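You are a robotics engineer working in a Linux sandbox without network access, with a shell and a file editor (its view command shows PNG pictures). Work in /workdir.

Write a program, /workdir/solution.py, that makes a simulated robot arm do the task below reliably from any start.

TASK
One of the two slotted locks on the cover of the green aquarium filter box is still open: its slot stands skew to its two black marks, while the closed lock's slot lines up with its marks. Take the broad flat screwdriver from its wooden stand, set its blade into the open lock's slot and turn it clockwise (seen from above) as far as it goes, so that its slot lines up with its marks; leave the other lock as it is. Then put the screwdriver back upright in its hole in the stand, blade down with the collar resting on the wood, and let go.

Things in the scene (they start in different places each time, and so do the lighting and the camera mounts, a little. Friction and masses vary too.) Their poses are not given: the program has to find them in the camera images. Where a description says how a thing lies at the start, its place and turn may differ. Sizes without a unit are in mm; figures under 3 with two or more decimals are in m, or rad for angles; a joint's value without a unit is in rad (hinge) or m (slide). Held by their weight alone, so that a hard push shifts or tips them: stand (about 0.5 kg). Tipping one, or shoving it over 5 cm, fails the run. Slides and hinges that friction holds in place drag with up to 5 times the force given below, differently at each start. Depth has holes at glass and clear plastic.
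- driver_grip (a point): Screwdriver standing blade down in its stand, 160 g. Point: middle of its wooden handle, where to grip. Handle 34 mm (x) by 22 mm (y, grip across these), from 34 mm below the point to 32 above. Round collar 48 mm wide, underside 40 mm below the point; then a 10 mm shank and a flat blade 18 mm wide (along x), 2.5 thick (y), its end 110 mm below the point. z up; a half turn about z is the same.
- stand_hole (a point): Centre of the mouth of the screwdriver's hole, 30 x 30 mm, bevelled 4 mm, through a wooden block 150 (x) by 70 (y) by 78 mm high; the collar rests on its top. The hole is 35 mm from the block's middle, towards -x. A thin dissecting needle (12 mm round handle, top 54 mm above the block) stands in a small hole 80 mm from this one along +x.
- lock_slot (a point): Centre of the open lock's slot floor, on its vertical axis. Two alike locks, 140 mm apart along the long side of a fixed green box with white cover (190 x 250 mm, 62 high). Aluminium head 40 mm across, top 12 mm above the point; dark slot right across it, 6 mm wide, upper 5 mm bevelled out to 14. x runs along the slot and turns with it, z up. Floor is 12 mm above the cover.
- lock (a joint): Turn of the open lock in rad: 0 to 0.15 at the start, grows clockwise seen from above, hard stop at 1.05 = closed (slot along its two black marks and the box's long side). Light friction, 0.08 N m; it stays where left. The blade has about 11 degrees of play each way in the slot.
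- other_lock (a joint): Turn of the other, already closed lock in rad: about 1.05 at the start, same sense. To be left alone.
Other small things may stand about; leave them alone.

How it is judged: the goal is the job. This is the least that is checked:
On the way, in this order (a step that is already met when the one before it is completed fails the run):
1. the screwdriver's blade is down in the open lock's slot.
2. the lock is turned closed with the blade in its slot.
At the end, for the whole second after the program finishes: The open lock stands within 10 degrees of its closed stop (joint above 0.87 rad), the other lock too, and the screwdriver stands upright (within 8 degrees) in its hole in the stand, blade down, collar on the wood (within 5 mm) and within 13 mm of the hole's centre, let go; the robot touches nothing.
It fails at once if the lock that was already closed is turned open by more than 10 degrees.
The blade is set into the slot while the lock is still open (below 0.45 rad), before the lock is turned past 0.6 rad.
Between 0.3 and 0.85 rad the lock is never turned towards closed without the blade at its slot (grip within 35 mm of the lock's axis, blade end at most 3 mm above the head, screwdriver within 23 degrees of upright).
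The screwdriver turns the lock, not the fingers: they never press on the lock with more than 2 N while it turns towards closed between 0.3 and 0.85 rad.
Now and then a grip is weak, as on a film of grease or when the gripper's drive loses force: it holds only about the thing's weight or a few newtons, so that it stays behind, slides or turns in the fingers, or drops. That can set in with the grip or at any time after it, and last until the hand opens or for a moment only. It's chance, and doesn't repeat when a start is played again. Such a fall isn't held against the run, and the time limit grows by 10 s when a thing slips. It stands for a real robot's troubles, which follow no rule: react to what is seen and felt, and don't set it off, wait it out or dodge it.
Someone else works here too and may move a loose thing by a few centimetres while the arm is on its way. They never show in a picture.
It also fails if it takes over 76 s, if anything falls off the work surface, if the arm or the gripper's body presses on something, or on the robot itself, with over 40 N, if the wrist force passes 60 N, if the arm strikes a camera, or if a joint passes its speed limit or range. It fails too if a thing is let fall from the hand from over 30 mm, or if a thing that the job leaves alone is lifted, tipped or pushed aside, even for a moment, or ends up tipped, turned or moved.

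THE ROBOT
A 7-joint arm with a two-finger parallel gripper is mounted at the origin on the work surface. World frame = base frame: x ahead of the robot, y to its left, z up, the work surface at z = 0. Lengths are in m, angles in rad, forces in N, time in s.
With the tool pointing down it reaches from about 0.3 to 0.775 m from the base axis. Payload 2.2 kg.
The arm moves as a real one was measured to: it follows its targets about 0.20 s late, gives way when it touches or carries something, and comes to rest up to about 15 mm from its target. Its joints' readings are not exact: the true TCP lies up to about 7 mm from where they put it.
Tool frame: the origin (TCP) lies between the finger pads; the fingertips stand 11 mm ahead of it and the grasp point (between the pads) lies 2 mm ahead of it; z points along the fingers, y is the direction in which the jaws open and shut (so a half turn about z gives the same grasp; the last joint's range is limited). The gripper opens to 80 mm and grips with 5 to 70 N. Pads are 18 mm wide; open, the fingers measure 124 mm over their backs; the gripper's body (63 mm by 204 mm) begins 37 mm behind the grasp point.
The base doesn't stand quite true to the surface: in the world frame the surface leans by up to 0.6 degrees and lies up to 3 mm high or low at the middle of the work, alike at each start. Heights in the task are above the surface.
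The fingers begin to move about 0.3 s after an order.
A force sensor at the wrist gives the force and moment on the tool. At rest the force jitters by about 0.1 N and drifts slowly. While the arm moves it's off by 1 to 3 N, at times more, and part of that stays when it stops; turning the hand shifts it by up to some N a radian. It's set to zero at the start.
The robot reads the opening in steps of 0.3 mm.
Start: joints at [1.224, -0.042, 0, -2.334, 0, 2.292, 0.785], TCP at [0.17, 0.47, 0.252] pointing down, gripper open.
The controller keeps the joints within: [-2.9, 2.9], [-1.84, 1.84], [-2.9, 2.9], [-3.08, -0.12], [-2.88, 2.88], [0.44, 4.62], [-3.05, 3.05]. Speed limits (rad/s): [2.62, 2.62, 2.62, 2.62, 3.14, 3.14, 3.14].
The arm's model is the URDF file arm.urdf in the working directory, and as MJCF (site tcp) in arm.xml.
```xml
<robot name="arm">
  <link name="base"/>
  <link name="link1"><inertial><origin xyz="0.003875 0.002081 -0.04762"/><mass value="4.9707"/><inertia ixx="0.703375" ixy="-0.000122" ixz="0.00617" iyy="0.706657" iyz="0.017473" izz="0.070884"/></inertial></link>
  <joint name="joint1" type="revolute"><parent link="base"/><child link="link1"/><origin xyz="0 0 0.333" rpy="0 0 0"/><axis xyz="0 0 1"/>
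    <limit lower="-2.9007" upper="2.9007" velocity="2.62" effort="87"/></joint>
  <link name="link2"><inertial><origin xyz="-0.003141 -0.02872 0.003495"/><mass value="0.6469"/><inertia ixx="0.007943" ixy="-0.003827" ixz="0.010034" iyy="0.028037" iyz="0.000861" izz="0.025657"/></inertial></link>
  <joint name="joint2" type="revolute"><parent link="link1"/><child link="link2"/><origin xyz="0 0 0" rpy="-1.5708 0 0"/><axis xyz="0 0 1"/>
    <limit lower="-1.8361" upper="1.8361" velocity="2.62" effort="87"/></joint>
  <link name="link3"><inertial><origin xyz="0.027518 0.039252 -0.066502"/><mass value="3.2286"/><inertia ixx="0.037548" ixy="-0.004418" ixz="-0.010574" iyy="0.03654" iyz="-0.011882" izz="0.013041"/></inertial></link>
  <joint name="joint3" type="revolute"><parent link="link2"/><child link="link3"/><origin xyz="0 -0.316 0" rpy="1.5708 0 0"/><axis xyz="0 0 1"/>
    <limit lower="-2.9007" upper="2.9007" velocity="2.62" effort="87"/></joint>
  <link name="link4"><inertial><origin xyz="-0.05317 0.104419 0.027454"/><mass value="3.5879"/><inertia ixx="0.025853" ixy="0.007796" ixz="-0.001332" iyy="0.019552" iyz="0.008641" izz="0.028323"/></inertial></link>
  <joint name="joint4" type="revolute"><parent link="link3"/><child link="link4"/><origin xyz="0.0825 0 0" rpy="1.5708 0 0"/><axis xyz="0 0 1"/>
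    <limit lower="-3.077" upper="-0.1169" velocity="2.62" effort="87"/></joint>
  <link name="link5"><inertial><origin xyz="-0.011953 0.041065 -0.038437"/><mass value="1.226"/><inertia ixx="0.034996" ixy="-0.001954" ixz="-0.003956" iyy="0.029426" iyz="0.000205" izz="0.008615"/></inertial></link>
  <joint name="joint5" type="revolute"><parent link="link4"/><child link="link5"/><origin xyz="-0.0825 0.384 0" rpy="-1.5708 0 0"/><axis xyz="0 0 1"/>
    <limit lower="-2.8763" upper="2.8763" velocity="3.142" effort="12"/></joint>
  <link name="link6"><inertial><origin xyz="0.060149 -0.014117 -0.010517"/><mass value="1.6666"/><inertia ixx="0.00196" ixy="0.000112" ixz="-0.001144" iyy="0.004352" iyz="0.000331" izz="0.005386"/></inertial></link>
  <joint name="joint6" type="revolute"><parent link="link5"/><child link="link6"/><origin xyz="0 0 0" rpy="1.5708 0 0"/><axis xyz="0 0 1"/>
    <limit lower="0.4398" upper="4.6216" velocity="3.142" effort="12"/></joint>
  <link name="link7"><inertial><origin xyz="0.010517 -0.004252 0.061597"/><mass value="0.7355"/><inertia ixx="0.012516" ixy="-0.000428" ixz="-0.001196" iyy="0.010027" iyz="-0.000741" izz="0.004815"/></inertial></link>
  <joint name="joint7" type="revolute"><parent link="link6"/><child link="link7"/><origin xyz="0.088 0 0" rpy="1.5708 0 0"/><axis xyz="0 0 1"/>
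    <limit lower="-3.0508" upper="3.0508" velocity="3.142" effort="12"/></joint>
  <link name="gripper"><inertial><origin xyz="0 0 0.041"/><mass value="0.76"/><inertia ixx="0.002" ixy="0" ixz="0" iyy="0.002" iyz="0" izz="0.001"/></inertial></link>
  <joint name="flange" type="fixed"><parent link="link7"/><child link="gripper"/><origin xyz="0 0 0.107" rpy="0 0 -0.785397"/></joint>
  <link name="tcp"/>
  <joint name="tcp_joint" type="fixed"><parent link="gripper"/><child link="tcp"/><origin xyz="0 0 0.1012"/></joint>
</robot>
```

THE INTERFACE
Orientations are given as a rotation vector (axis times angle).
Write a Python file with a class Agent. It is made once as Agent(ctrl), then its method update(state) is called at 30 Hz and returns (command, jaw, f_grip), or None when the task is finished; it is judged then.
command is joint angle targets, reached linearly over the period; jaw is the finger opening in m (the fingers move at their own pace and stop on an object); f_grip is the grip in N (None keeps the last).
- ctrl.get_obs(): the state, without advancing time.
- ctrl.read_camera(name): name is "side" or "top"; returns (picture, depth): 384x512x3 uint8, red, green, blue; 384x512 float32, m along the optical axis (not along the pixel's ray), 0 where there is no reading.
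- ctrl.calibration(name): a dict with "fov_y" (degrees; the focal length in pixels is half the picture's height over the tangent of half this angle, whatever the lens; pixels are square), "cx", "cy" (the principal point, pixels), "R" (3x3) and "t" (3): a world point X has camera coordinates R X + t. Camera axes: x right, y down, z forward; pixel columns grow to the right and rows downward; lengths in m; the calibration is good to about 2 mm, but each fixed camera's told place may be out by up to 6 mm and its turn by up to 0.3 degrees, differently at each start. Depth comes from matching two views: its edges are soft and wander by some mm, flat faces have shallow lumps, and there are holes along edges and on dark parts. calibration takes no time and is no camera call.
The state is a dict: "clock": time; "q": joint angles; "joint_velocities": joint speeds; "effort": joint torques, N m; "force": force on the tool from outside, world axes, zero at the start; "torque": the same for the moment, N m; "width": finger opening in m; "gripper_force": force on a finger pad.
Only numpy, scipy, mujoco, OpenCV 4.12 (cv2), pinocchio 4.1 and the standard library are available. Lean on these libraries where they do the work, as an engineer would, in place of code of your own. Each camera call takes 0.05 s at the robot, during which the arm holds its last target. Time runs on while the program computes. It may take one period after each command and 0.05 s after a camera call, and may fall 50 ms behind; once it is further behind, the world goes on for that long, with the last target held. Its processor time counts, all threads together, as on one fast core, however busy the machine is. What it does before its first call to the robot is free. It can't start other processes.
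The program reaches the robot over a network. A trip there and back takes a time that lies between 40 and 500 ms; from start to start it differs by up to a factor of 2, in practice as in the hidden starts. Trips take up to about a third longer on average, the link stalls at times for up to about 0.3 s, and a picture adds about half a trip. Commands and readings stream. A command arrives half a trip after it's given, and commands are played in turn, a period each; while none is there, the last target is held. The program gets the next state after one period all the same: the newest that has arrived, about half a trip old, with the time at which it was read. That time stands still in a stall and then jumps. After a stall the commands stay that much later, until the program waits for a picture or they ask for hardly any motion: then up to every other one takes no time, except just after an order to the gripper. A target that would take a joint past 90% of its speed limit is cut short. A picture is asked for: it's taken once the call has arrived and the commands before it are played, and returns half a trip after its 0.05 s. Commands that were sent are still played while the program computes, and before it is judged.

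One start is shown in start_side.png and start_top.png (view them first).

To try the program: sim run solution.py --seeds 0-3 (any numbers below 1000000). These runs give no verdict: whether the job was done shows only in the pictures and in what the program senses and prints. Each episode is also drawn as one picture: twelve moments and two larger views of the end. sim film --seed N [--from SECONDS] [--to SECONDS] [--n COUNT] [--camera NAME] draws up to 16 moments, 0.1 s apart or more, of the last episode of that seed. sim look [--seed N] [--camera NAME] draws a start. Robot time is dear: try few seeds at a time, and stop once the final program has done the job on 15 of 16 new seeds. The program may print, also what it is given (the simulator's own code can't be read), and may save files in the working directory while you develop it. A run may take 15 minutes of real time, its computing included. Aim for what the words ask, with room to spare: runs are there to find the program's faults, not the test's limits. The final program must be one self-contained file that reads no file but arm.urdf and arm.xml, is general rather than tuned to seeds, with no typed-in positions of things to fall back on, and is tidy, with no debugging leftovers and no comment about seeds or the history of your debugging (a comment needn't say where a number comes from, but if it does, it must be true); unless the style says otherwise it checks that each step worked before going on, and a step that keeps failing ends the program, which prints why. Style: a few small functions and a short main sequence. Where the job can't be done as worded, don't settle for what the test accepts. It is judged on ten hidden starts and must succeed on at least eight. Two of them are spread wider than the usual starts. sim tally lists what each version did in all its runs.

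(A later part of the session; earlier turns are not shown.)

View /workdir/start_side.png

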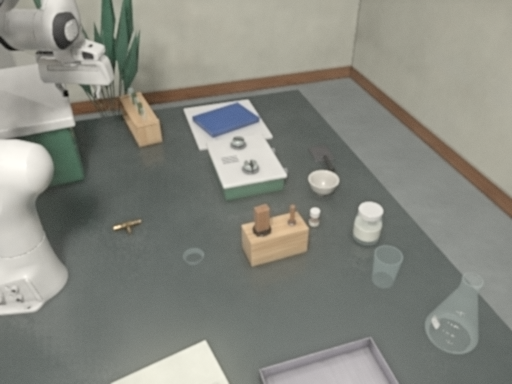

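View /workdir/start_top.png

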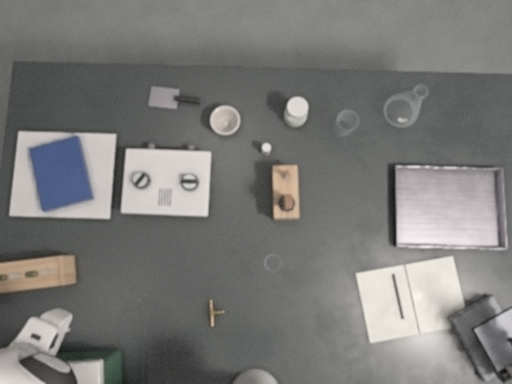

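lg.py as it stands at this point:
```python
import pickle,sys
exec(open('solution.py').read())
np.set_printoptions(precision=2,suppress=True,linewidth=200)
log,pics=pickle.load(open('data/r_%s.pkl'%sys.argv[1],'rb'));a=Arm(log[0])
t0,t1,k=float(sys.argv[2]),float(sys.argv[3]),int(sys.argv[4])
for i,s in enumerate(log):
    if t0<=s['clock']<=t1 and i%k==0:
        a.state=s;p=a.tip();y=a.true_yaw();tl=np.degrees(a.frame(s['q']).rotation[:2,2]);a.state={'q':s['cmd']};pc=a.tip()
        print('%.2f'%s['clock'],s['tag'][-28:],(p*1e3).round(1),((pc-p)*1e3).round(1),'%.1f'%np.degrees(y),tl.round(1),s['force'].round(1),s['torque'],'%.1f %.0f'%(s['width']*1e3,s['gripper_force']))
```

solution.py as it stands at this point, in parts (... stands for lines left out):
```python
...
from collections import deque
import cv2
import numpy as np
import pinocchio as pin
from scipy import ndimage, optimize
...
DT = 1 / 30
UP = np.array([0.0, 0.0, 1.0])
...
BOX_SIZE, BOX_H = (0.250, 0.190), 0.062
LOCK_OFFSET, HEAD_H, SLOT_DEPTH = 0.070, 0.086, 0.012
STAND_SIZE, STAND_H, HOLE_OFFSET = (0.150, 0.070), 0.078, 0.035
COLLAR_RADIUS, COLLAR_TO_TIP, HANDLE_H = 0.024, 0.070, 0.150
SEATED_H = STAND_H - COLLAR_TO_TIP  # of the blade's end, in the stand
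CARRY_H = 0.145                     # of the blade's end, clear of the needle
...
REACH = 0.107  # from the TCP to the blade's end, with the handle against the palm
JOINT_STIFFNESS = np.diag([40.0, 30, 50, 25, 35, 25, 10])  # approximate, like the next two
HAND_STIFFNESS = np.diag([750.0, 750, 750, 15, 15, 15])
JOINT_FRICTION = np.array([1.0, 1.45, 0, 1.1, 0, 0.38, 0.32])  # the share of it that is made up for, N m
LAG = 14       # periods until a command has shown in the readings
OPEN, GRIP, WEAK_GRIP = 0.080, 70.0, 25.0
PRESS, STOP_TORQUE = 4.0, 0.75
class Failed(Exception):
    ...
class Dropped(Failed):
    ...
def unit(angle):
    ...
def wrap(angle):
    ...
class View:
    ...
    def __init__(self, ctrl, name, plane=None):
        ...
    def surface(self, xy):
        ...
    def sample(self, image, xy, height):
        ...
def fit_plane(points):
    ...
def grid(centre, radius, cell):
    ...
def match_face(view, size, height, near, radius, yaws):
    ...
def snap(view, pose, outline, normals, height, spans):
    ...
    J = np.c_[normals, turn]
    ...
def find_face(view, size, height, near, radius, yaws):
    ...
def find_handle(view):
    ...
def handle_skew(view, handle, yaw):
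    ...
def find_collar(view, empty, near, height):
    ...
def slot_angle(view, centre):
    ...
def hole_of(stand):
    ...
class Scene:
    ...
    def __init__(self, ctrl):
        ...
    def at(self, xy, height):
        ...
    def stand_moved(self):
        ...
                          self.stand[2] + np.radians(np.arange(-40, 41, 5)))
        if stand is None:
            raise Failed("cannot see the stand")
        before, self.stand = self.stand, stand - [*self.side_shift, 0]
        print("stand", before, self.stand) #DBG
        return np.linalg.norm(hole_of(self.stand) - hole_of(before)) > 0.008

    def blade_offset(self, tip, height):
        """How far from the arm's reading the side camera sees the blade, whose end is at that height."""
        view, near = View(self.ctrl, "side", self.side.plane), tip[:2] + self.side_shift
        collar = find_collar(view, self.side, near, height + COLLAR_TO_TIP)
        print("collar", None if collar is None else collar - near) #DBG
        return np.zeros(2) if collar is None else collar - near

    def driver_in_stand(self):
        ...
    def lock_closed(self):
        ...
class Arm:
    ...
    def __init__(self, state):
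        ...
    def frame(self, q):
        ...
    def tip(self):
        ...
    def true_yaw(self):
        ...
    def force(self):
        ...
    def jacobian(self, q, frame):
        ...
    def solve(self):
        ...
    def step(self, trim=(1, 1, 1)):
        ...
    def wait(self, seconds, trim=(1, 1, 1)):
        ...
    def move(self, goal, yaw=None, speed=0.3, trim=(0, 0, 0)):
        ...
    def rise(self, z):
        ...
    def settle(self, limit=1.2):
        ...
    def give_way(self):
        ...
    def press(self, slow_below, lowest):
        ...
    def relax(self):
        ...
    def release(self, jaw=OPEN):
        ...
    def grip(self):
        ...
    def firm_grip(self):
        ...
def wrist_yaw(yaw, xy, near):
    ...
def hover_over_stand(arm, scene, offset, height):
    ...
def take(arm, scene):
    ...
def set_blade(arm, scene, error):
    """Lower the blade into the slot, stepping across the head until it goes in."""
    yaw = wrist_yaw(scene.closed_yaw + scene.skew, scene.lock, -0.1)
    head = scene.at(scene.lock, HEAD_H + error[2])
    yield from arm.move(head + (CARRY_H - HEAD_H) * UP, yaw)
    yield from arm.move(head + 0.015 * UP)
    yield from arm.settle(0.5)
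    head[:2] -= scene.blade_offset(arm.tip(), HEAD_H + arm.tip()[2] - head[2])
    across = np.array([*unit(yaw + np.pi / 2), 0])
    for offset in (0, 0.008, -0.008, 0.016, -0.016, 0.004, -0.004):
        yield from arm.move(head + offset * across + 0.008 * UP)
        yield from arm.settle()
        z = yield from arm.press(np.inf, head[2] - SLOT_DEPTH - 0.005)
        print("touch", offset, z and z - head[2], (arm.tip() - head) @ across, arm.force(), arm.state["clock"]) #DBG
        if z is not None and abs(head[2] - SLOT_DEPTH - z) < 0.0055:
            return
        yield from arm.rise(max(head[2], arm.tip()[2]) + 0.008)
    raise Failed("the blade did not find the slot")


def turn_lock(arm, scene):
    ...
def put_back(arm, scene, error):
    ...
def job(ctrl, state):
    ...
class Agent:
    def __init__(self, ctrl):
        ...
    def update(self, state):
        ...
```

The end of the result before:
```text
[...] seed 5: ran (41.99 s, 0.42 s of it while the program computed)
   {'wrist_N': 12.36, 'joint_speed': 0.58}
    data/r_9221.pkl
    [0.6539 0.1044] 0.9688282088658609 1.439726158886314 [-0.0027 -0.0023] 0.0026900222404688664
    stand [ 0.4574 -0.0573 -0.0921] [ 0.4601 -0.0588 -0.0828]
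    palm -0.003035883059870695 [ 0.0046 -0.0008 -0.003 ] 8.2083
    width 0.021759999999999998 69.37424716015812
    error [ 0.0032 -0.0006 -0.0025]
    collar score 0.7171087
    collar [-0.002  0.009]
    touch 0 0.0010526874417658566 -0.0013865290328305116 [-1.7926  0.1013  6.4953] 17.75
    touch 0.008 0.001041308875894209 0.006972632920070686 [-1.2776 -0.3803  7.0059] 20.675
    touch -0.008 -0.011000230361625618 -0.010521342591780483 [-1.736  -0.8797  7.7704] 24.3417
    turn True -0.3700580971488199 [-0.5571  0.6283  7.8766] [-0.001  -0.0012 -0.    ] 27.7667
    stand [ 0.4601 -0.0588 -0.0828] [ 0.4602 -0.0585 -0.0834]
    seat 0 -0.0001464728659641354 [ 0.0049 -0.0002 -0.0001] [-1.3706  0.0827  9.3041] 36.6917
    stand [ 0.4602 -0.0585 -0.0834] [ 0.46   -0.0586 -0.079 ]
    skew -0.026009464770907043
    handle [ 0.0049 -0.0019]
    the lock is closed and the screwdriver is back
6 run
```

```bash
cd /workdir; cat > v6.py <<'E'
import pickle,sys,glob
exec(open('solution.py').read())
np.set_printoptions(precision=1,suppress=True,linewidth=200)
class C:
    def __init__(s,P):s.P=P;s.i=-1
    def read_camera(s,n):s.i+=1;return s.P[s.i][2],s.P[s.i][3]
    def calibration(s,n):return s.P[s.i][4]
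def pix(v,xy,h):
    p=np.concatenate([xy,(v.surface(xy)+h)[...,None]],-1)@v.R.T+v.t;return v.focal*p[...,:2]/p[...,2:]+v.centre
def rect(p,size): return p[:2]+np.array([[1,1],[1,-1],[-1,-1],[-1,1]])*size/2@np.array([unit(p[2]),unit(p[2]+np.pi/2)])
rows=[]
for f in sys.argv[1:]:
    log,pics=pickle.load(open('data/r_%s.pkl'%f,'rb'));sc=Scene(C(pics));v=sc.side;a=Arm(log[0])
    tb=find_face(sc.top,BOX_SIZE,BOX_H,sc.lock,.1,[sc.closed_yaw]);sb=find_face(v,BOX_SIZE,BOX_H,tb[:2],.03,[tb[2]]);ss=find_face(v,STAND_SIZE,STAND_H,sc.stand[:2],.03,[sc.stand[2]])
    print(f,'box',(sb-tb)*1e3,'stand',(ss-sc.stand+[*sc.side_shift,0])*1e3,sc.top.plane*1e3,v.plane*1e3)
    def crop(im,c,ov,R=55,Z=4):
        u,w=c.astype(int);b=cv2.resize(im[w-R:w+R,u-R:u+R,::-1],None,fx=Z,fy=Z,interpolation=cv2.INTER_CUBIC)
        for o in ov:
            for q in (o-[u-R,w-R]+.5)*Z-.5: cv2.circle(b,tuple(int(round(x)) for x in q),1,(0,0,255),-1)
        return b
    circ=unit(np.arange(0,6.28,.52)).T
    p=[p for p in pics if 'blade_offset' in p[1]][0];a.state=p[5];t=a.tip()
    pp=[p for p in pics if p[1].endswith('take')][0]
    L=sc.top_lock+(sb-tb)[:2]
    rows.append(np.hstack([crop(pics[1][2],pix(v,sb[:2],BOX_H),[pix(v,rect(sb,BOX_SIZE),BOX_H),pix(v,L+.02*circ,HEAD_H)]),crop(pics[1][2],pix(v,ss[:2],STAND_H),[pix(v,rect(ss,STAND_SIZE),STAND_H)]),
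      crop(pp[2],pix(v,ss[:2],STAND_H),[pix(v,rect(ss,STAND_SIZE),STAND_H)]),crop(p[2],pix(v,L,.125),[pix(v,L+.02*circ,HEAD_H)],R=22,Z=10)]))
cv2.imwrite('o.png',np.hstack([np.vstack(rows)]))
E
python v6.py 8210 8206 8209 8212 9131 9221 >/dev/null;  python v6.py 8210 8209 9131 9221; python lg.py 8210 24 33 5
```

View /workdir/o.png

```text
8210 box [-7.4 -8.6  5.5] stand [-6.6 -7.6  3.1] [-4.9 -3.5 15.4] [-7.6 -1.2  9.5]
8209 box [2.1 3.5 2.8] stand [3.  5.1 0.2] [-3.1 -3.4  8.3] [-0.4 -1.2  1.6]
9131 box [ -4.6 -11.7   8.6] stand [-0.7 -3.2  7.4] [-5.5 -2.5  1.4] [-7.8 -0.5  1.9]
9221 box [-5.4 -4.5  4.1] stand [-2.8 -6.1  8.9] [-6.9 -3.7  6.7] [-2.7  0.3 10.5]
24.05 set_blade/press [574.5 142.2  80.4] [ 3.8  1.1 -6.8] 129.2 [-0.4 -0.1] [-0.7  0.2 -2.4] [-0.09  0.02 -0.01] 21.8 36
24.06 set_blade/press [574.5 142.2  80.3] [ 3.8  1.1 -9.9] 129.2 [-0.4 -0.1] [-0.7 -0.1 -2.5] [-0.09  0.01 -0.01] 21.8 36
24.38 set_blade/press [574.7 142.2  77.4] [ 3.4  1.  -9.7] 129.2 [-0.3 -0.1] [-1.7 -0.8  2.6] [-0.22  0.4  -0.  ] 21.8 36
24.55 set_blade/press [574.7 142.2  77.5] [ 3.1  0.7 -9.4] 129.2 [-0.3 -0.1] [-1.4 -0.8  2.5] [-0.23  0.42 -0.01] 21.8 36
24.73 set_blade/press [574.8 142.3  77.4] [ 2.5  0.4 -9. ] 129.2 [-0.3 -0.1] [-2.7 -0.7  4.4] [-0.29  0.58 -0.  ] 21.8 36
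24.89 turn_lock [574.9 142.3  77.3] [ 0.9 -0.3 -7.8] 129.2 [-0.3 -0.1] [-2.7 -0.9  5.6] [-0.36  0.7  -0.  ] 21.8 36
25.05 turn_lock [574.9 142.3  77.3] [-0.6 -1.  -6.6] 129.2 [-0.3 -0.1] [-2.6 -1.1  5.8] [-0.36  0.71  0.  ] 21.8 36
25.22 turn_lock [574.9 142.3  77.3] [-2.3 -1.7 -5.3] 129.2 [-0.3 -0.1] [-2.8 -1.1  6.2] [-0.37  0.73  0.  ] 21.8 36
25.38 turn_lock [575.  142.3  77.3] [-3.8 -2.5 -4.3] 128.6 [-0.3 -0.1] [-3.  -1.   6.5] [-0.35  0.75  0.06] 21.8 36
25.55 turn_lock [574.7 142.1  77.3] [-4.3 -2.8 -4.3] 124.8 [-0.3 -0.1] [-2.8 -1.4  6.1] [-0.38  0.74  0.06] 21.8 36
25.71 turn_lock [574.1 141.8  77.3] [-4.3 -3.1 -4.3] 120.2 [-0.2 -0. ] [-3.  -0.7  5.8] [-0.33  0.58  0.05] 21.8 36
25.88 turn_lock [573.5 141.6  77.3] [-4.1 -3.2 -4.4] 115.0 [-0. -0.] [-2.  -0.4  4.8] [-0.21  0.4   0.12] 21.8 36
26.05 turn_lock [573.4 141.5  77.3] [-4.2 -3.2 -4.3] 109.9 [0.1 0. ] [-1.6 -0.3  4.8] [-0.09  0.29  0.3 ] 21.8 36
26.21 turn_lock [573.6 141.6  77.4] [-4.3 -3.2 -4.4] 105.1 [0.2 0.1] [-1.3 -0.3  3.7] [-0.03  0.22  0.31] 21.8 36
26.39 turn_lock [573.7 141.6  77.4] [-4.4 -3.3 -4.4] 99.4 [0.3 0.1] [-0.6 -0.5  4.6] [-0.    0.17  0.3 ] 21.8 36
26.56 turn_lock [573.8 141.6  77.3] [-4.5 -3.3 -4.3] 94.1 [0.4 0.1] [-0.4  0.5  4. ] [-0.02  0.13  0.31] 21.8 36
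26.73 turn_lock [573.9 141.6  77.3] [-4.7 -3.3 -4.3] 88.9 [0.4 0.1] [-0.7 -0.4  4.1] [-0.07  0.08  0.3 ] 21.8 36
26.88 turn_lock [574.  141.7  77.3] [-4.7 -3.3 -4.3] 84.2 [0.4 0.1] [-0.8 -0.1  3.9] [-0.09  0.06  0.3 ] 21.8 36
26.92 turn_lock [574.1 141.7  77.3] [-4.8 -3.3 -4.4] 82.9 [0.4 0.1] [-0.4  0.3  3.6] [-0.1   0.05  0.29] 21.8 36
27.21 turn_lock [574.3 141.7  77.4] [-5.  -3.4 -4.4] 73.7 [0.5 0.1] [-0.6 -0.2  3.8] [-0.1  -0.01  0.31] 21.8 36
27.39 turn_lock [574.4 141.7  77.4] [-5.1 -3.3 -4.4] 67.9 [0.5 0.1] [0.1 0.2 3.2] [-0.09 -0.05  0.29] 21.8 36
27.54 turn_lock [574.5 141.7  77.4] [-5.2 -3.3 -4.4] 63.5 [0.5 0.1] [ 0.5 -0.1  3.7] [-0.12 -0.08  0.29] 21.8 36
27.72 turn_lock [574.5 141.6  77.4] [-5.3 -3.3 -4.4] 60.4 [0.5 0.1] [0.3 0.  3.3] [-0.09 -0.09  0.29] 21.8 36
27.89 turn_lock [574.6 141.6  77.4] [-5.3 -3.2 -4.4] 58.2 [0.6 0.1] [ 0.3 -0.1  3.6] [-0.07 -0.09  0.29] 21.8 36
28.05 turn_lock [574.6 141.6  77.4] [-5.3 -3.2 -4.4] 56.4 [0.6 0.1] [-0.1  0.1  4.3] [-0.04  0.01  0.37] 21.8 36
28.22 turn_lock [574.6 141.6  77.4] [-5.3 -3.2 -4.4] 54.7 [0.6 0.1] [-0.4  0.4  3.8] [-0.02  0.    0.46] 22.0 36
28.38 turn_lock [574.6 141.6  77.4] [-5.3 -3.2 -4.4] 52.9 [0.6 0.1] [0.6 0.  4. ] [-0.01 -0.03  0.52] 22.0 36
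28.42 turn_lock [574.6 141.6  77.3] [-5.3 -3.2 -4.4] 52.6 [0.6 0.1] [-0.2  0.2  4.3] [-0.01 -0.04  0.53] 22.3 36
28.72 turn_lock [574.6 141.6  77.3] [-5.3 -3.2 -4.3] 49.4 [0.6 0.1] [0.6 0.4 3.9] [-0.05 -0.04  0.61] 22.8 36
28.88 turn_lock [574.6 141.6  77.3] [-5.3 -3.2 -4.3] 47.6 [0.6 0.1] [-0.3 -0.2  4. ] [-0.01 -0.04  0.66] 23.0 36
29.05 turn_lock [574.6 141.6  77.4] [-5.3 -3.2 -4.4] 45.8 [0.6 0.1] [0.2 0.2 3.9] [-0.02 -0.06  0.68] 23.6 36
29.22 turn_lock [574.6 141.6  77.3] [-5.2 -3.2 -4.4] 44.0 [0.6 0.1] [ 0.5 -0.4  3.6] [-0.02 -0.07  0.72] 24.1 36
29.39 turn_lock/move [574.6 141.6  77.4] [-5.2 -3.2 -4.4] 42.1 [0.6 0.1] [0.  0.2 3.5] [-0.02 -0.07  0.76] 24.6 36
29.56 turn_lock/move [574.6 141.6  77.3] [-5.2 -3.2 -4.4] 40.2 [0.6 0.1] [0.1 0.3 3.6] [-0.02 -0.08  0.8 ] 25.1 36
29.72 turn_lock/move [574.6 141.6  77.3] [-5.2 -3.2 -4.4] 38.5 [0.6 0.1] [0.6 0.1 3.5] [-0.01 -0.11  0.81] 25.6 36
29.87 turn_lock/move [574.6 141.6  77.3] [-5.2 -3.2 -4.4] 37.0 [0.6 0.1] [0.3 0.2 4. ] [-0.01 -0.09  0.82] 26.1 36
30.05 turn_lock/move [574.6 141.6  77.3] [-5.2 -3.2 -4.4] 37.7 [0.6 0.1] [0.6 0.  3.8] [-0.03 -0.06  0.73] 26.1 36
30.15 turn_lock/wait [574.6 141.6  77.3] [-5.2 -3.2 -4.4] 40.3 [0.6 0.1] [-0.1 -0.3  4.3] [-0.08 -0.05  0.69] 25.1 36
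30.37 turn_lock/rise/move [574.6 141.6  77.3] [-6.8 -3.6 -1.6] 49.1 [0.6 0.1] [ 0.4 -0.2  3.3] [-0.11 -0.04  0.55] 22.8 36
30.54 turn_lock/rise/move [574.6 141.6  77.4] [-4.3 -2.9 15.7] 53.1 [0.6 0.1] [ 0.1 -0.4  4.1] [-0.1  -0.02  0.43] 22.0 36
30.73 turn_lock/rise/move [574.6 141.6  77.4] [-4.4 -2.9 43.9] 54.1 [0.6 0.1] [ 0.1 -0.1  3.7] [-0.1  -0.02  0.4 ] 22.0 36
30.88 turn_lock/rise/move [574.1 141.5  77.7] [-4.  -2.9 68.5] 54.2 [0.5 0.1] [ 0.6 -0.1 -1.6] [-0.08 -0.24  0.41] 22.0 36
31.06 turn_lock/rise/move [572.7 140.7  85.5] [-2.7 -2.1 70.6] 54.3 [-0.1 -0. ] [  2.7  -0.8 -13.4] [-0.38 -0.98  0.4 ] 21.8 70
31.22 t_back/hover_over_stand/move [572.9 140.  104.2] [-3.2 -2.3 52. ] 54.2 [-0.5 -0.1] [ 0.7  0.3 -2.8] [ 0.   -0.01 -0.01] 21.5 69
31.38 t_back/hover_over_stand/move [573.9 140.3 136.3] [ -7.4 -13.7  18.3] 54.2 [-0.1 -0. ] [ 0.1  0.6 -1.2] [ 0.   -0.03 -0.01] 21.5 69
31.53 t_back/hover_over_stand/move [572.9 140.  151. ] [ -7.8 -41.3   3.5] 54.2 [0.2 0. ] [-0.   0.3 -0.2] [-0.02  0.03 -0.01] 21.5 69
31.71 t_back/hover_over_stand/move [572.2 136.8 151.2] [-12.8 -85.6   3.4] 53.9 [0.1 0. ] [-0.5  1.2 -1.6] [ 0.07 -0.01  0.  ] 21.5 69
31.82 t_back/hover_over_stand/move [570.6 128.2 148.4] [ -18.6 -139.3    6.4] 52.6 [-0.3 -0.1] [ 0.8  1.6 -1.7] [0.1  0.01 0.01] 21.5 69
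32.05 t_back/hover_over_stand/move [568.2  83.5 145.9] [ -23.9 -163.5    9.1] 47.1 [-0.5 -0.1] [ 0.3  2.3 -1.3] [ 0.12 -0.03  0.01] 21.5 69
32.23 t_back/hover_over_stand/move [563.6  34.3 146.9] [ -22.2 -181.6    5.7] 42.0 [-0.5 -0. ] [ 0.3  0.6 -1.9] [ 0.04 -0.04  0.  ] 21.5 69
32.39 t_back/hover_over_stand/move [556.6 -18.9 148. ] [ -22.5 -182.7    5. ] 35.5 [-0.4  0. ] [ 0.2  1.4 -1.6] [ 0.11 -0.04  0.  ] 21.5 69
32.55 t_back/hover_over_stand/move [548.  -85.  148.8] [ -18.3 -152.9    4.4] 28.1 [-0.4  0.1] [ 0.2  0.2 -1.4] [-0.05 -0.07 -0.01] 21.5 69
32.72 t_back/hover_over_stand/move [ 535.8 -153.4  149. ] [  -8.1 -101.3    4.1] 20.5 [-0.3  0.1] [ 1.2 -0.9 -0.6] [-0.12  0.02 -0.01] 21.5 69
32.88 t_back/hover_over_stand/move [ 527.  -204.5  149.8] [  0.4 -53.    3.3] 14.5 [-0.  0.] [ 0.6 -2.4 -2.7] [-0.17  0.04 -0.01] 21.5 69
```

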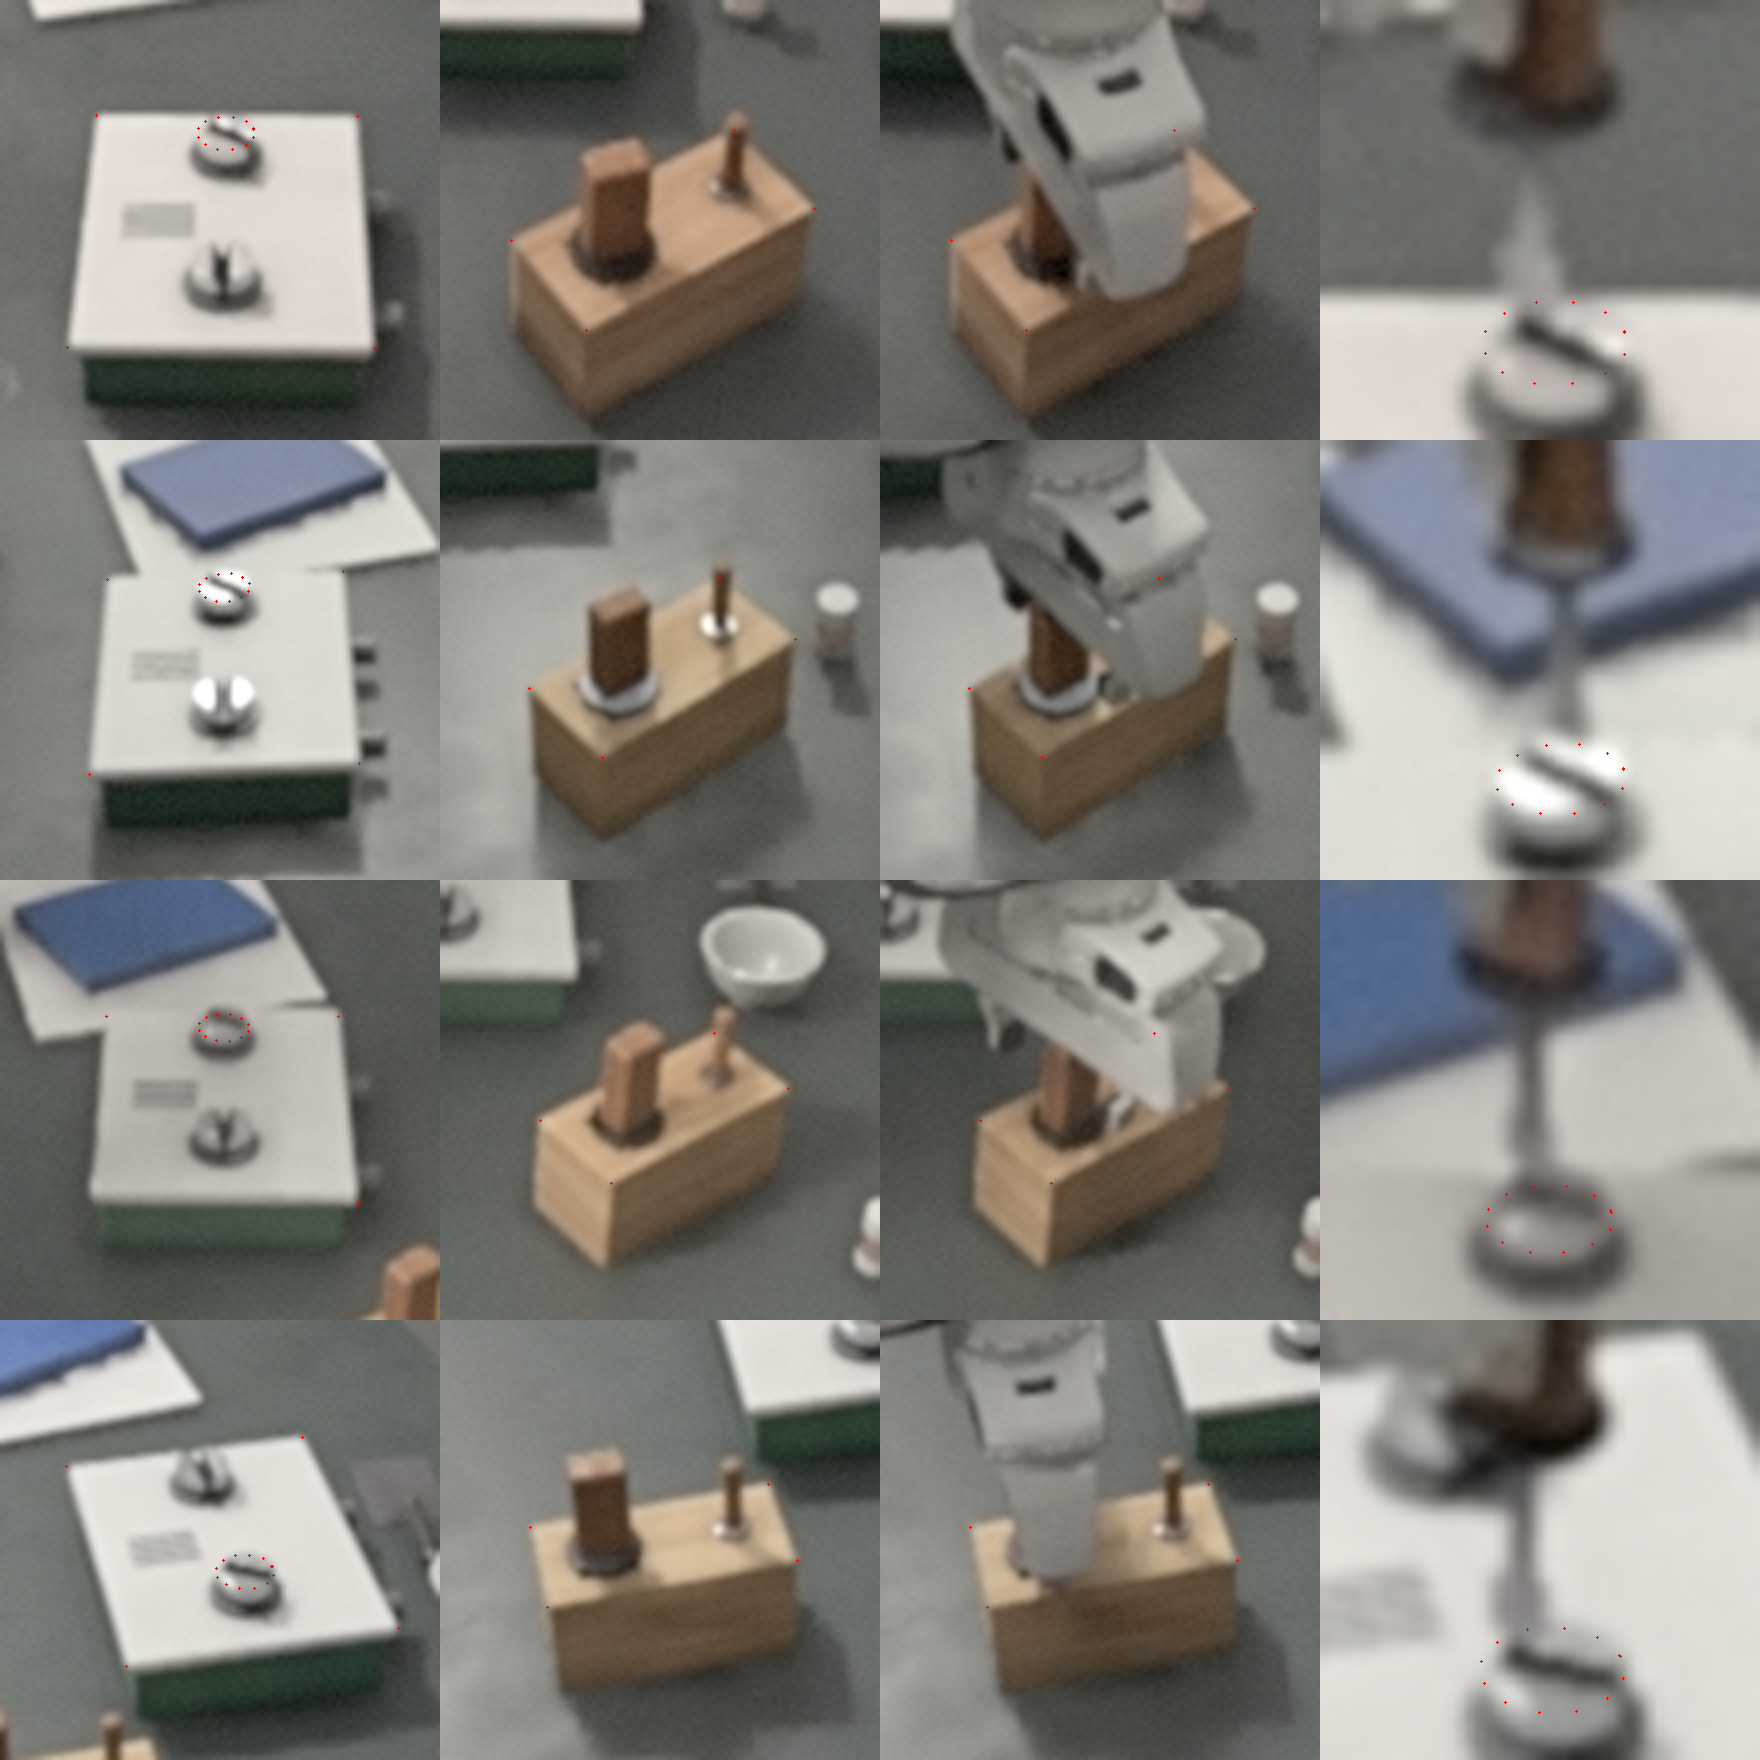

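```bash
cd /workdir; for r in 8210 8206 8209 8212 9131 9221; do echo $r; python lg.py $r 9 50 1 | awk '{d=$NF-p; if(d>2||d<-2){print; p=$NF}}'; done; python lg.py 8206 18 24 4;  python lg.py 8206 24 36 8
```

```text
8210
10.82 take/grip/wait [ 523.1 -256.1   12.7] [0.6 0.8 3. ] 7.3 [ 0.2 -0.1] [ 0.  -0.9  1.7] [-0.17 -0.01  0.07] 21.8 70
13.68 set_blade/move [554.5  31.4 146.3] [14.4 87.7  3. ] 91.6 [-0.3 -0. ] [-0.   0.9 -1.4] [0.05 0.05 0.  ] 21.8 40
13.71 set_blade/move [555.1  42.5 146.4] [14.3 81.5  2.9] 94.9 [-0.2 -0. ] [-1.3  0.7 -2.2] [ 0.02 -0.01  0.01] 21.8 37
31.06 turn_lock/rise/move [572.7 140.7  85.5] [-2.7 -2.1 70.6] 54.3 [-0.1 -0. ] [  2.7  -0.8 -13.4] [-0.38 -0.98  0.4 ] 21.8 70
39.33 put_back/release [ 525.2 -256.2   19.8] [ 0.6 -2.4  7.1] 7.4 [0.  0.1] [ 0.   0.3 -1.6] [-0.02 -0.   -0.01] 21.8 28
39.38 put_back/release [ 525.3 -256.3   19.9] [ 0.5 -2.3  7. ] 7.4 [0. 0.] [ 0.3  0.2 -0. ] [ 0. -0.  0.] 24.3 0
8206
9.65 take/grip/wait [ 441.9 -136.8   12.5] [1.3 1.2 3.1] -8.1 [ 0.2 -0.1] [-0.4  0.4  1.5] [-0.01 -0.01  0.05] 21.8 70
31.44 put_back/release [ 445.6 -137.2   13.1] [ 2.1 -0.3  6.7] -7.9 [-0.1  0. ] [-0.3 -0.  -1.6] [-0.03 -0.02 -0.  ] 22.0 4
31.49 put_back/release [ 445.9 -137.3   13.3] [ 1.8 -0.2  6.6] -7.9 [-0.1  0. ] [-0.7  0.  -0.2] [ 0.   -0.   -0.01] 25.1 0
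8209
10.51 take/grip/wait [ 513.2 -128.6   12.3] [0.7 1.1 3. ] 19.4 [ 0.2 -0.1] [-0.1 -0.3 -0.3] [ 0.03 -0.01 -0.02] 21.5 70
39.35 put_back/release [ 516.6 -129.7   13. ] [ 1.3 -2.1  6.9] 19.3 [-0.  0.] [-0.1 -0.6 -2. ] [-0.04 -0.02 -0.  ] 22.0 8
39.38 put_back/release [ 516.8 -129.8   13.1] [ 1.2 -2.1  6.8] 19.3 [-0.  0.] [-0.4 -0.6  0. ] [ 0.01  0.03 -0.01] 23.8 0
8212
9.96 take/grip/wait [ 483.3 -179.3   12.3] [1.  0.3 3.3] -21.1 [ 0.1 -0.1] [-0.7 -0.5  0.8] [-0.13  0.11  0.08] 21.8 70
31.72 put_back/release [ 485.3 -179.3   12.5] [2.5 0.3 7.1] -22.2 [-0.1  0.1] [-0.1 -0.5 -2.3] [-0.05 -0.01  0.01] 22.0 6
31.75 put_back/release [ 485.4 -179.3   12.5] [2.4 0.4 7.1] -22.2 [-0.1  0.1] [-0.1 -0.5 -0.7] [ 0.01  0.01 -0.01] 23.8 0
9131
10.88 take/grip/wait [639.9 -65.8  12.4] [ 0.3 -2.4  2.9] 28.1 [ 0.2 -0. ] [ 0.3 -0.4  1.1] [-0.29 -0.15  0.06] 21.8 70
46.91 put_back/release [641.4 -65.9  12.6] [ 0.5 -0.   6.6] 27.2 [0.1 0.1] [-0.1  0.6 -0.1] [0.01 0.04 0.  ] 22.3 0
9221
10.02 take/grip/wait [428.4 -56.4  12.1] [ 0.7 -2.1  3. ] -5.1 [ 0.2 -0. ] [ 0.6 -0.3  2.1] [-0.05 -0.05 -0.05] 21.8 69
37.80 put_back/release [432.4 -56.2  12.9] [2.2 0.9 6.1] -4.5 [-0.1  0. ] [ 0.7 -0.9 -1.4] [-0.06 -0.05  0.  ] 22.0 9
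37.84 put_back/release [432.6 -56.2  12.9] [2.1 0.9 6.1] -4.5 [-0.1  0. ] [ 0.3 -0.8 -0. ] [-0.04 -0.03 -0.  ] 24.3 0
18.00 set_blade/press [615.2 211.8  77.9] [ 1.3 -0.4 -8.3] 158.9 [-0.   0.1] [-0.6  0.7  4.4] [-0.13  0.25 -0.01] 21.5 70
18.13 turn_lock [615.2 211.8  77.9] [ 1.3 -0.5 -8.3] 158.9 [-0.   0.1] [-0.8  0.6  4.3] [-0.14  0.25 -0.  ] 21.5 70
18.27 turn_lock [615.2 211.8  77.9] [ 1.3 -0.5 -8.3] 158.9 [-0.   0.1] [-0.6  0.5  4.1] [-0.14  0.24 -0.01] 21.5 70
18.39 turn_lock [615.4 211.8  77.9] [ 1.1 -0.5 -8.3] 157.9 [-0.   0.1] [0.  0.7 3.8] [-0.04  0.15  0.  ] 21.5 70
18.53 turn_lock [615.8 211.9  77.9] [ 0.8 -0.6 -8.3] 154.5 [0.1 0.1] [-0.5  0.7  4.3] [-0.02  0.1  -0.01] 21.5 70
18.67 turn_lock [616.  212.1  77.9] [ 0.5 -0.7 -8.3] 150.6 [0.1 0.1] [0.5 0.5 3.3] [ 0.03  0.04 -0.01] 21.5 70
18.80 turn_lock [616.2 212.1  77.9] [ 0.3 -0.8 -8.3] 146.5 [0.2 0.1] [0.1 0.9 3.6] [0.03 0.14 0.11] 21.5 70
18.93 turn_lock [616.2 212.1  77.9] [ 0.3 -0.8 -8.4] 142.7 [0.2 0.1] [-0.5 -0.   4.4] [-0.05  0.24  0.33] 21.5 70
19.07 turn_lock [616.2 212.1  77.9] [ 0.3 -0.8 -8.3] 138.7 [0.2 0.1] [-1.1  0.5  3.7] [0.08 0.3  0.33] 21.5 70
19.21 turn_lock [616.2 212.2  77.9] [ 0.3 -0.9 -8.3] 134.4 [0.2 0.1] [-1.   0.8  4.1] [0.12 0.32 0.32] 21.5 70
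19.33 turn_lock [616.2 212.3  77.9] [ 0.3 -1.  -8.3] 130.4 [0.2 0.2] [-0.9  0.7  4.3] [0.11 0.36 0.32] 21.5 70
19.47 turn_lock [616.1 212.4  77.9] [ 0.4 -1.1 -8.4] 126.2 [0.2 0.2] [-1.3  0.6  4.3] [0.12 0.4  0.33] 21.5 70
19.61 turn_lock [616.1 212.6  77.9] [ 0.4 -1.2 -8.3] 121.8 [0.2 0.2] [-1.5  1.1  4.4] [0.14 0.42 0.33] 21.5 70
19.73 turn_lock [616.  212.7  77.9] [ 0.2 -1.3 -8.1] 118.1 [0.2 0.2] [-1.4  1.1  4. ] [0.16 0.43 0.33] 21.5 70
19.87 turn_lock [616.  212.8  77.9] [ 0.2 -1.5 -8.1] 113.7 [0.2 0.2] [-0.8  0.9  3.9] [0.18 0.43 0.32] 21.5 70
20.00 turn_lock [616.  212.9  77.9] [ 0.2 -1.6 -8.1] 109.5 [0.2 0.2] [-1.   1.3  4. ] [0.22 0.38 0.33] 21.5 70
20.14 turn_lock [615.9 213.   77.9] [ 0.1 -1.7 -8. ] 105.0 [0.2 0.2] [-1.   1.7  4.3] [0.27 0.32 0.32] 21.5 70
20.27 turn_lock [615.9 213.1  77.9] [ 0.  -1.6 -8. ] 101.1 [0.2 0.2] [0.  1.8 3.4] [0.29 0.29 0.32] 21.5 70
20.41 turn_lock [615.9 213.3  77.9] [ 0.  -1.7 -8. ] 96.8 [0.2 0.2] [-0.6  1.5  3.3] [0.29 0.26 0.32] 21.5 70
20.53 turn_lock [615.9 213.4  77.9] [-0.  -1.8 -8. ] 94.5 [0.2 0.2] [-0.3  1.4  4. ] [0.32 0.26 0.32] 21.5 70
20.67 turn_lock [615.9 213.4  77.9] [ 0.  -1.8 -8. ] 92.6 [0.2 0.2] [-0.6  1.   3.7] [0.34 0.25 0.31] 21.5 70
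20.81 turn_lock [615.9 213.5  77.9] [-0.  -1.8 -8. ] 90.9 [0.2 0.2] [-0.8  0.9  3.7] [0.34 0.26 0.32] 21.5 70
20.93 turn_lock [615.9 213.5  77.9] [-0.  -1.9 -8. ] 89.5 [0.2 0.2] [-0.7  1.2  3.4] [0.35 0.25 0.33] 21.5 70
21.07 turn_lock [615.9 213.6  77.9] [ 0. -2. -8.] 88.0 [0.2 0.2] [-0.9  0.8  3.9] [0.32 0.3  0.48] 21.5 70
21.20 turn_lock [615.9 213.6  77.9] [ 0. -2. -8.] 86.8 [0.2 0.2] [-0.4  1.3  3.3] [0.26 0.33 0.59] 21.5 70
21.34 turn_lock/move [615.9 213.6  77.9] [ 0. -2. -8.] 85.4 [0.2 0.2] [-1.1  1.3  3.9] [0.27 0.39 0.77] 21.5 70
21.48 turn_lock/move [615.9 213.6  77.9] [-0.  -1.9 -8. ] 84.3 [0.2 0.2] [-1.2  1.2  4.4] [0.25 0.41 0.92] 21.5 70
21.60 turn_lock/move [615.9 213.6  77.9] [ 0.  -1.9 -8. ] 83.5 [0.2 0.2] [-0.8  0.5  4.3] [0.09 0.37 0.87] 21.5 70
21.74 turn_lock/move [615.9 213.6  77.9] [ 0.  -1.9 -8. ] 84.0 [0.2 0.2] [-0.9  0.4  4.4] [0.05 0.33 0.67] 21.5 70
21.88 turn_lock/move [615.9 213.6  77.9] [-0.  -1.9 -8. ] 86.9 [0.2 0.2] [-0.1 -0.5  4.2] [-0.09  0.13  0.28] 21.5 70
22.00 turn_lock/wait [616.  213.7  77.9] [-0.1 -2.  -8. ] 91.0 [0.2 0.2] [0.  0.1 3.1] [-0.06  0.07  0.06] 21.5 70
22.13 turn_lock/wait [616.1 213.7  77.9] [-0.2 -2.  -8. ] 94.5 [0.2 0.2] [0.2 0.4 3. ] [-0.07  0.09  0.02] 21.5 70
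22.27 turn_lock/rise/move [616.  213.7  77.9] [-1.6 -2.5 -5.9] 96.0 [0.2 0.2] [0.5 0.  3.4] [-0.08  0.09 -0.01] 21.5 70
22.40 turn_lock/rise/move [616.  213.7  77.9] [-4.8 -3.6  7.6] 96.5 [0.2 0.2] [-0.2  0.3  3.6] [-0.09  0.09 -0.  ] 21.5 70
22.52 turn_lock/rise/move [616.1 213.7  77.9] [-3.1 -3.  26.9] 96.6 [0.2 0.2] [-0.1 -0.   3.7] [-0.08  0.09  0.  ] 21.5 70
22.67 turn_lock/rise/move [615.7 213.6  78.4] [-2.8 -2.9 49.4] 96.7 [0.2 0.2] [ 1.   0.3 -2.4] [ 0.01 -0.27 -0.01] 21.5 70
22.80 turn_lock/rise/move [615.7 213.6  84.8] [-2.9 -3.  61.9] 96.7 [0.  0.2] [ 0.3  0.9 -3. ] [-0.01 -0.18  0.  ] 21.5 70
22.93 turn_lock/rise/move [615.2 213.4 103.3] [-2.4 -2.8 52.5] 96.7 [-0.2  0.1] [ 0.9  0.8 -1.5] [-0.05 -0.02 -0.01] 21.5 70
23.07 t_back/hover_over_stand/move [615.4 213.4 127.6] [-2.7 -2.9 29.3] 96.7 [-0.1  0.1] [ 0.5  0.6 -1.4] [-0.05 -0.03 -0.  ] 21.5 70
23.20 t_back/hover_over_stand/move [615.  213.3 145.7] [-6.4 -6.5  9.5] 96.8 [0.1 0.2] [ 1.3  0.7 -0.6] [-0.05 -0.01 -0.01] 21.5 70
23.34 t_back/hover_over_stand/move [614.4 213.  151.9] [ -8.6 -15.9   3.1] 96.7 [0.2 0.2] [-0.5  0.2 -1. ] [-0.06  0.03 -0.  ] 21.5 70
23.47 t_back/hover_over_stand/move [613.6 211.4 150.7] [-18.2 -35.6   4.2] 96.4 [0.  0.1] [ 0.5  0.8 -1.3] [ 0.01 -0.03  0.  ] 21.5 70
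23.60 t_back/hover_over_stand/move [611.1 204.6 147.7] [-31.6 -61.    7.4] 94.2 [-0.2  0. ] [ 0.4  0.9 -1.4] [ 0.05 -0.05  0.02] 21.5 70
23.72 t_back/hover_over_stand/move [607.2 191.3 145.7] [-47.9 -89.2   9.5] 90.0 [-0.3  0. ] [-0.4  0.6 -2.1] [ 0.08 -0.06  0.02] 21.5 70
23.87 t_back/hover_over_stand/move [597.2 160.9 144.8] [ -61.  -106.    10.5] 81.0 [-0.4 -0. ] [ 0.3  1.8 -2.2] [ 0.08 -0.08  0.02] 21.5 70
24.00 t_back/hover_over_stand/move [582.5 121.3 145.3] [ -70.3 -115.3   10.1] 69.8 [-0.6 -0.1] [ 1.7  3.1 -1.9] [ 0.05 -0.09  0.01] 21.5 70
24.13 t_back/hover_over_stand/move [562.2  73.  146.3] [ -72.7 -113.2    9.2] 56.5 [-0.7 -0.1] [-1.1  1.4 -0.6] [ 0.02 -0.07  0.02] 21.5 70
24.40 t_back/hover_over_stand/move [511.  -28.5 148.3] [-55.4 -80.5   7.3] 27.9 [-0.8  0. ] [-0.2 -1.1 -2.4] [-0.09 -0.    0.  ] 21.5 70
24.66 t_back/hover_over_stand/move [ 466.6 -102.1  149.5] [-24.1 -33.4   6.1] 5.7 [-0.7  0.2] [-1.3  0.2 -2.7] [-0.15  0.06 -0.01] 21.5 70
24.93 t_back/hover_over_stand/wait [ 444.5 -134.6  150.1] [-2.6 -2.2  5.4] -5.6 [-0.5  0.1] [-0.6 -0.4 -2.1] [-0.11  0.04 -0.01] 21.5 70
25.39 put_back/move [ 441.8 -136.2  149.9] [ 1.5 -1.   2. ] -7.9 [-0.4  0.1] [-0.4  0.5 -1.5] [-0.01 -0.03  0.  ] 21.5 70
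25.65 put_back/move [ 441.8 -136.2  149.4] [  4.  -1. -32.] -7.9 [-0.4  0.1] [-0.2  0.5 -1.2] [-0.01 -0.01  0.  ] 21.5 70
25.93 put_back/settle/wait [ 442.  -136.3  126.7] [  3.8  -0.7 -23.4] -7.9 [-0.1  0. ] [ 0.4  0.6 -1.2] [-0.01 -0.01  0.01] 21.5 70
26.19 put_back/settle/wait [ 440.2 -135.7  101.3] [ 6.3 -1.5  2.2] -7.9 [-0.6  0.2] [-0.2  0.4 -2.5] [-0.01 -0.03  0.01] 21.5 70
26.46 put_back/settle [ 440.5 -135.8  100. ] [ 6.4 -1.6  4.4] -7.9 [-0.6  0.2] [ 0.1  0.2 -1.6] [-0.01 -0.04  0.01] 21.5 70
26.72 put_back/settle [ 440.5 -135.8  100. ] [ 6.8 -1.7  5.3] -7.9 [-0.6  0.2] [ 0.   0.3 -1.9] [-0.   -0.02  0.  ] 21.5 70
26.98 put_back/press [ 440.7 -135.8  100.1] [ 6.2 -1.5 -4.6] -7.9 [-0.6  0.2] [-0.2  0.3 -1.8] [-0.01 -0.02 -0.  ] 21.5 70
27.25 put_back/press [ 441.5 -136.1  100.3] [  5.6  -1.3 -16.8] -7.9 [-0.5  0.1] [-0.3  0.2 -1.5] [-0.   -0.01 -0.  ] 21.5 70
27.52 put_back/press [ 443.1 -136.5   92.7] [  3.9  -0.8 -21.1] -7.9 [-0.3  0.1] [-0.3 -0.  -1. ] [-0.   -0.01  0.  ] 21.5 70
27.79 put_back/press [ 442.9 -136.5   79.2] [  3.7  -0.8 -19.6] -7.9 [-0.4  0.1] [-0.6  0.2 -1. ] [-0.01 -0.03  0.01] 21.5 70
28.05 put_back/press [ 442.9 -136.5   67.7] [  3.5  -0.7 -20.1] -7.9 [-0.4  0.1] [ 0.2  0.2 -1.7] [-0.01 -0.02 -0.  ] 21.5 70
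28.32 put_back/press [ 442.7 -136.4   55.9] [  3.5  -0.7 -20.3] -7.9 [-0.3  0.1] [ 0.1 -0.1 -1.6] [-0.01 -0.02 -0.01] 21.5 70
28.58 put_back/press [ 442.5 -136.3   44.1] [  3.6  -0.7 -17.1] -7.9 [-0.3  0.1] [ 0.  -0.2 -1.6] [-0.01 -0.02  0.  ] 21.5 70
28.85 put_back/press [ 442.3 -136.2   32.4] [  3.7  -0.8 -10.7] -7.9 [-0.3  0.1] [-0.3  0.2 -1.9] [ 0.   -0.01 -0.01] 21.5 70
29.12 put_back/press [ 442.3 -136.2   25.2] [ 3.6 -0.9 -8.8] -7.9 [-0.4  0.1] [ 0.3  0.7 -2. ] [-0.   -0.03  0.01] 21.5 70
29.39 put_back/press [ 442.5 -136.3   20.4] [ 3.3 -0.8 -9.3] -7.9 [-0.4  0.1] [-0.3  0.4 -1.4] [-0.01 -0.02 -0.  ] 21.5 70
29.64 put_back/press [ 442.6 -136.3   15.5] [ 3.1 -0.8 -9.7] -7.9 [-0.3  0.1] [-0.   0.1 -1.6] [-0.01 -0.02 -0.01] 21.5 70
29.92 put_back/press [ 443.8 -136.7   12.5] [  1.8  -0.4 -11.4] -7.9 [-0.1  0.1] [-0.9  0.1  1.8] [ 0.02  0.09 -0.  ] 21.5 70
30.19 put_back/press [ 445.7 -137.2   12.4] [ -0.4   0.3 -12.4] -7.9 [ 0.2 -0.1] [-1.7  0.7  5. ] [ 0.02  0.27 -0.01] 21.5 70
30.45 put_back/press [ 446.4 -137.5   12.3] [ -2.    0.9 -11.4] -7.9 [ 0.4 -0.1] [-1.8  1.2  6.8] [0.08 0.43 0.01] 21.5 70
30.71 put_back/relax/move [ 446.4 -137.5   12.3] [-2.   0.9  0.3] -7.9 [ 0.4 -0.1] [-2.   1.4  7.8] [0.11 0.48 0.  ] 21.5 70
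30.98 put_back/relax/move [ 446.5 -137.5   12.4] [ 1.3 -0.   7.5] -7.9 [ 0.4 -0.1] [-1.   0.8  3.9] [-0.01  0.27  0.  ] 21.5 70
31.25 put_back/release [ 445.4 -137.1   12.8] [ 2.3 -0.4  7.1] -7.9 [-0.  0.] [-0.3  0.6 -1.6] [ 0. -0.  0.] 21.5 70
31.52 put_back/release [ 446.3 -137.4   13.5] [ 1.5 -0.1  6.4] -7.9 [-0.  0.] [-0.4  0.3 -0.3] [ 0.   -0.01 -0.  ] 27.9 0
31.78 put_back/release [ 447.8 -137.9   14.4] [-0.1  0.3  5.4] -7.9 [ 0.1 -0. ] [-0.6  0.6  0. ] [ 0.01 -0.01  0.  ] 53.0 0
32.06 rise/move [ 447.8 -137.8   14.4] [-0.   0.3  6.2] -7.9 [ 0.1 -0. ] [-0.7  0.3 -0.1] [ 0.01 -0.   -0.  ] 78.3 0
32.32 rise/move [ 447.7 -137.8   14.5] [-0.2  0.3 31.8] -7.9 [0.1 0. ] [-1.   0.2 -0.2] [ 0.01 -0.   -0.01] 79.9 0
32.59 rise/move [ 448.4 -138.1   27.7] [-1.4  0.4 76.2] -7.9 [-0.3  0.1] [-0.3 -0.  -1.7] [ 0.01 -0.01 -0.  ] 79.9 0
32.85 rise/move [ 451.8 -139.2   77. ] [-5.   1.6 75.8] -7.9 [-0.5  0.2] [0.1 0.1 0.6] [-0.01 -0.04 -0.  ] 79.9 0
33.12 rise/move [ 451.8 -139.2  137.2] [-5.1  1.6 27.5] -7.9 [-0.1  0. ] [-1.2 -0.1  0.7] [-0.   -0.01 -0.  ] 79.9 0
33.38 wait [ 449.3 -138.4  160.9] [-4.2  1.3  3.1] -7.9 [ 0.3 -0.1] [-0.7 -0.1  0.4] [ 0.01  0.02 -0.01] 79.9 0
```

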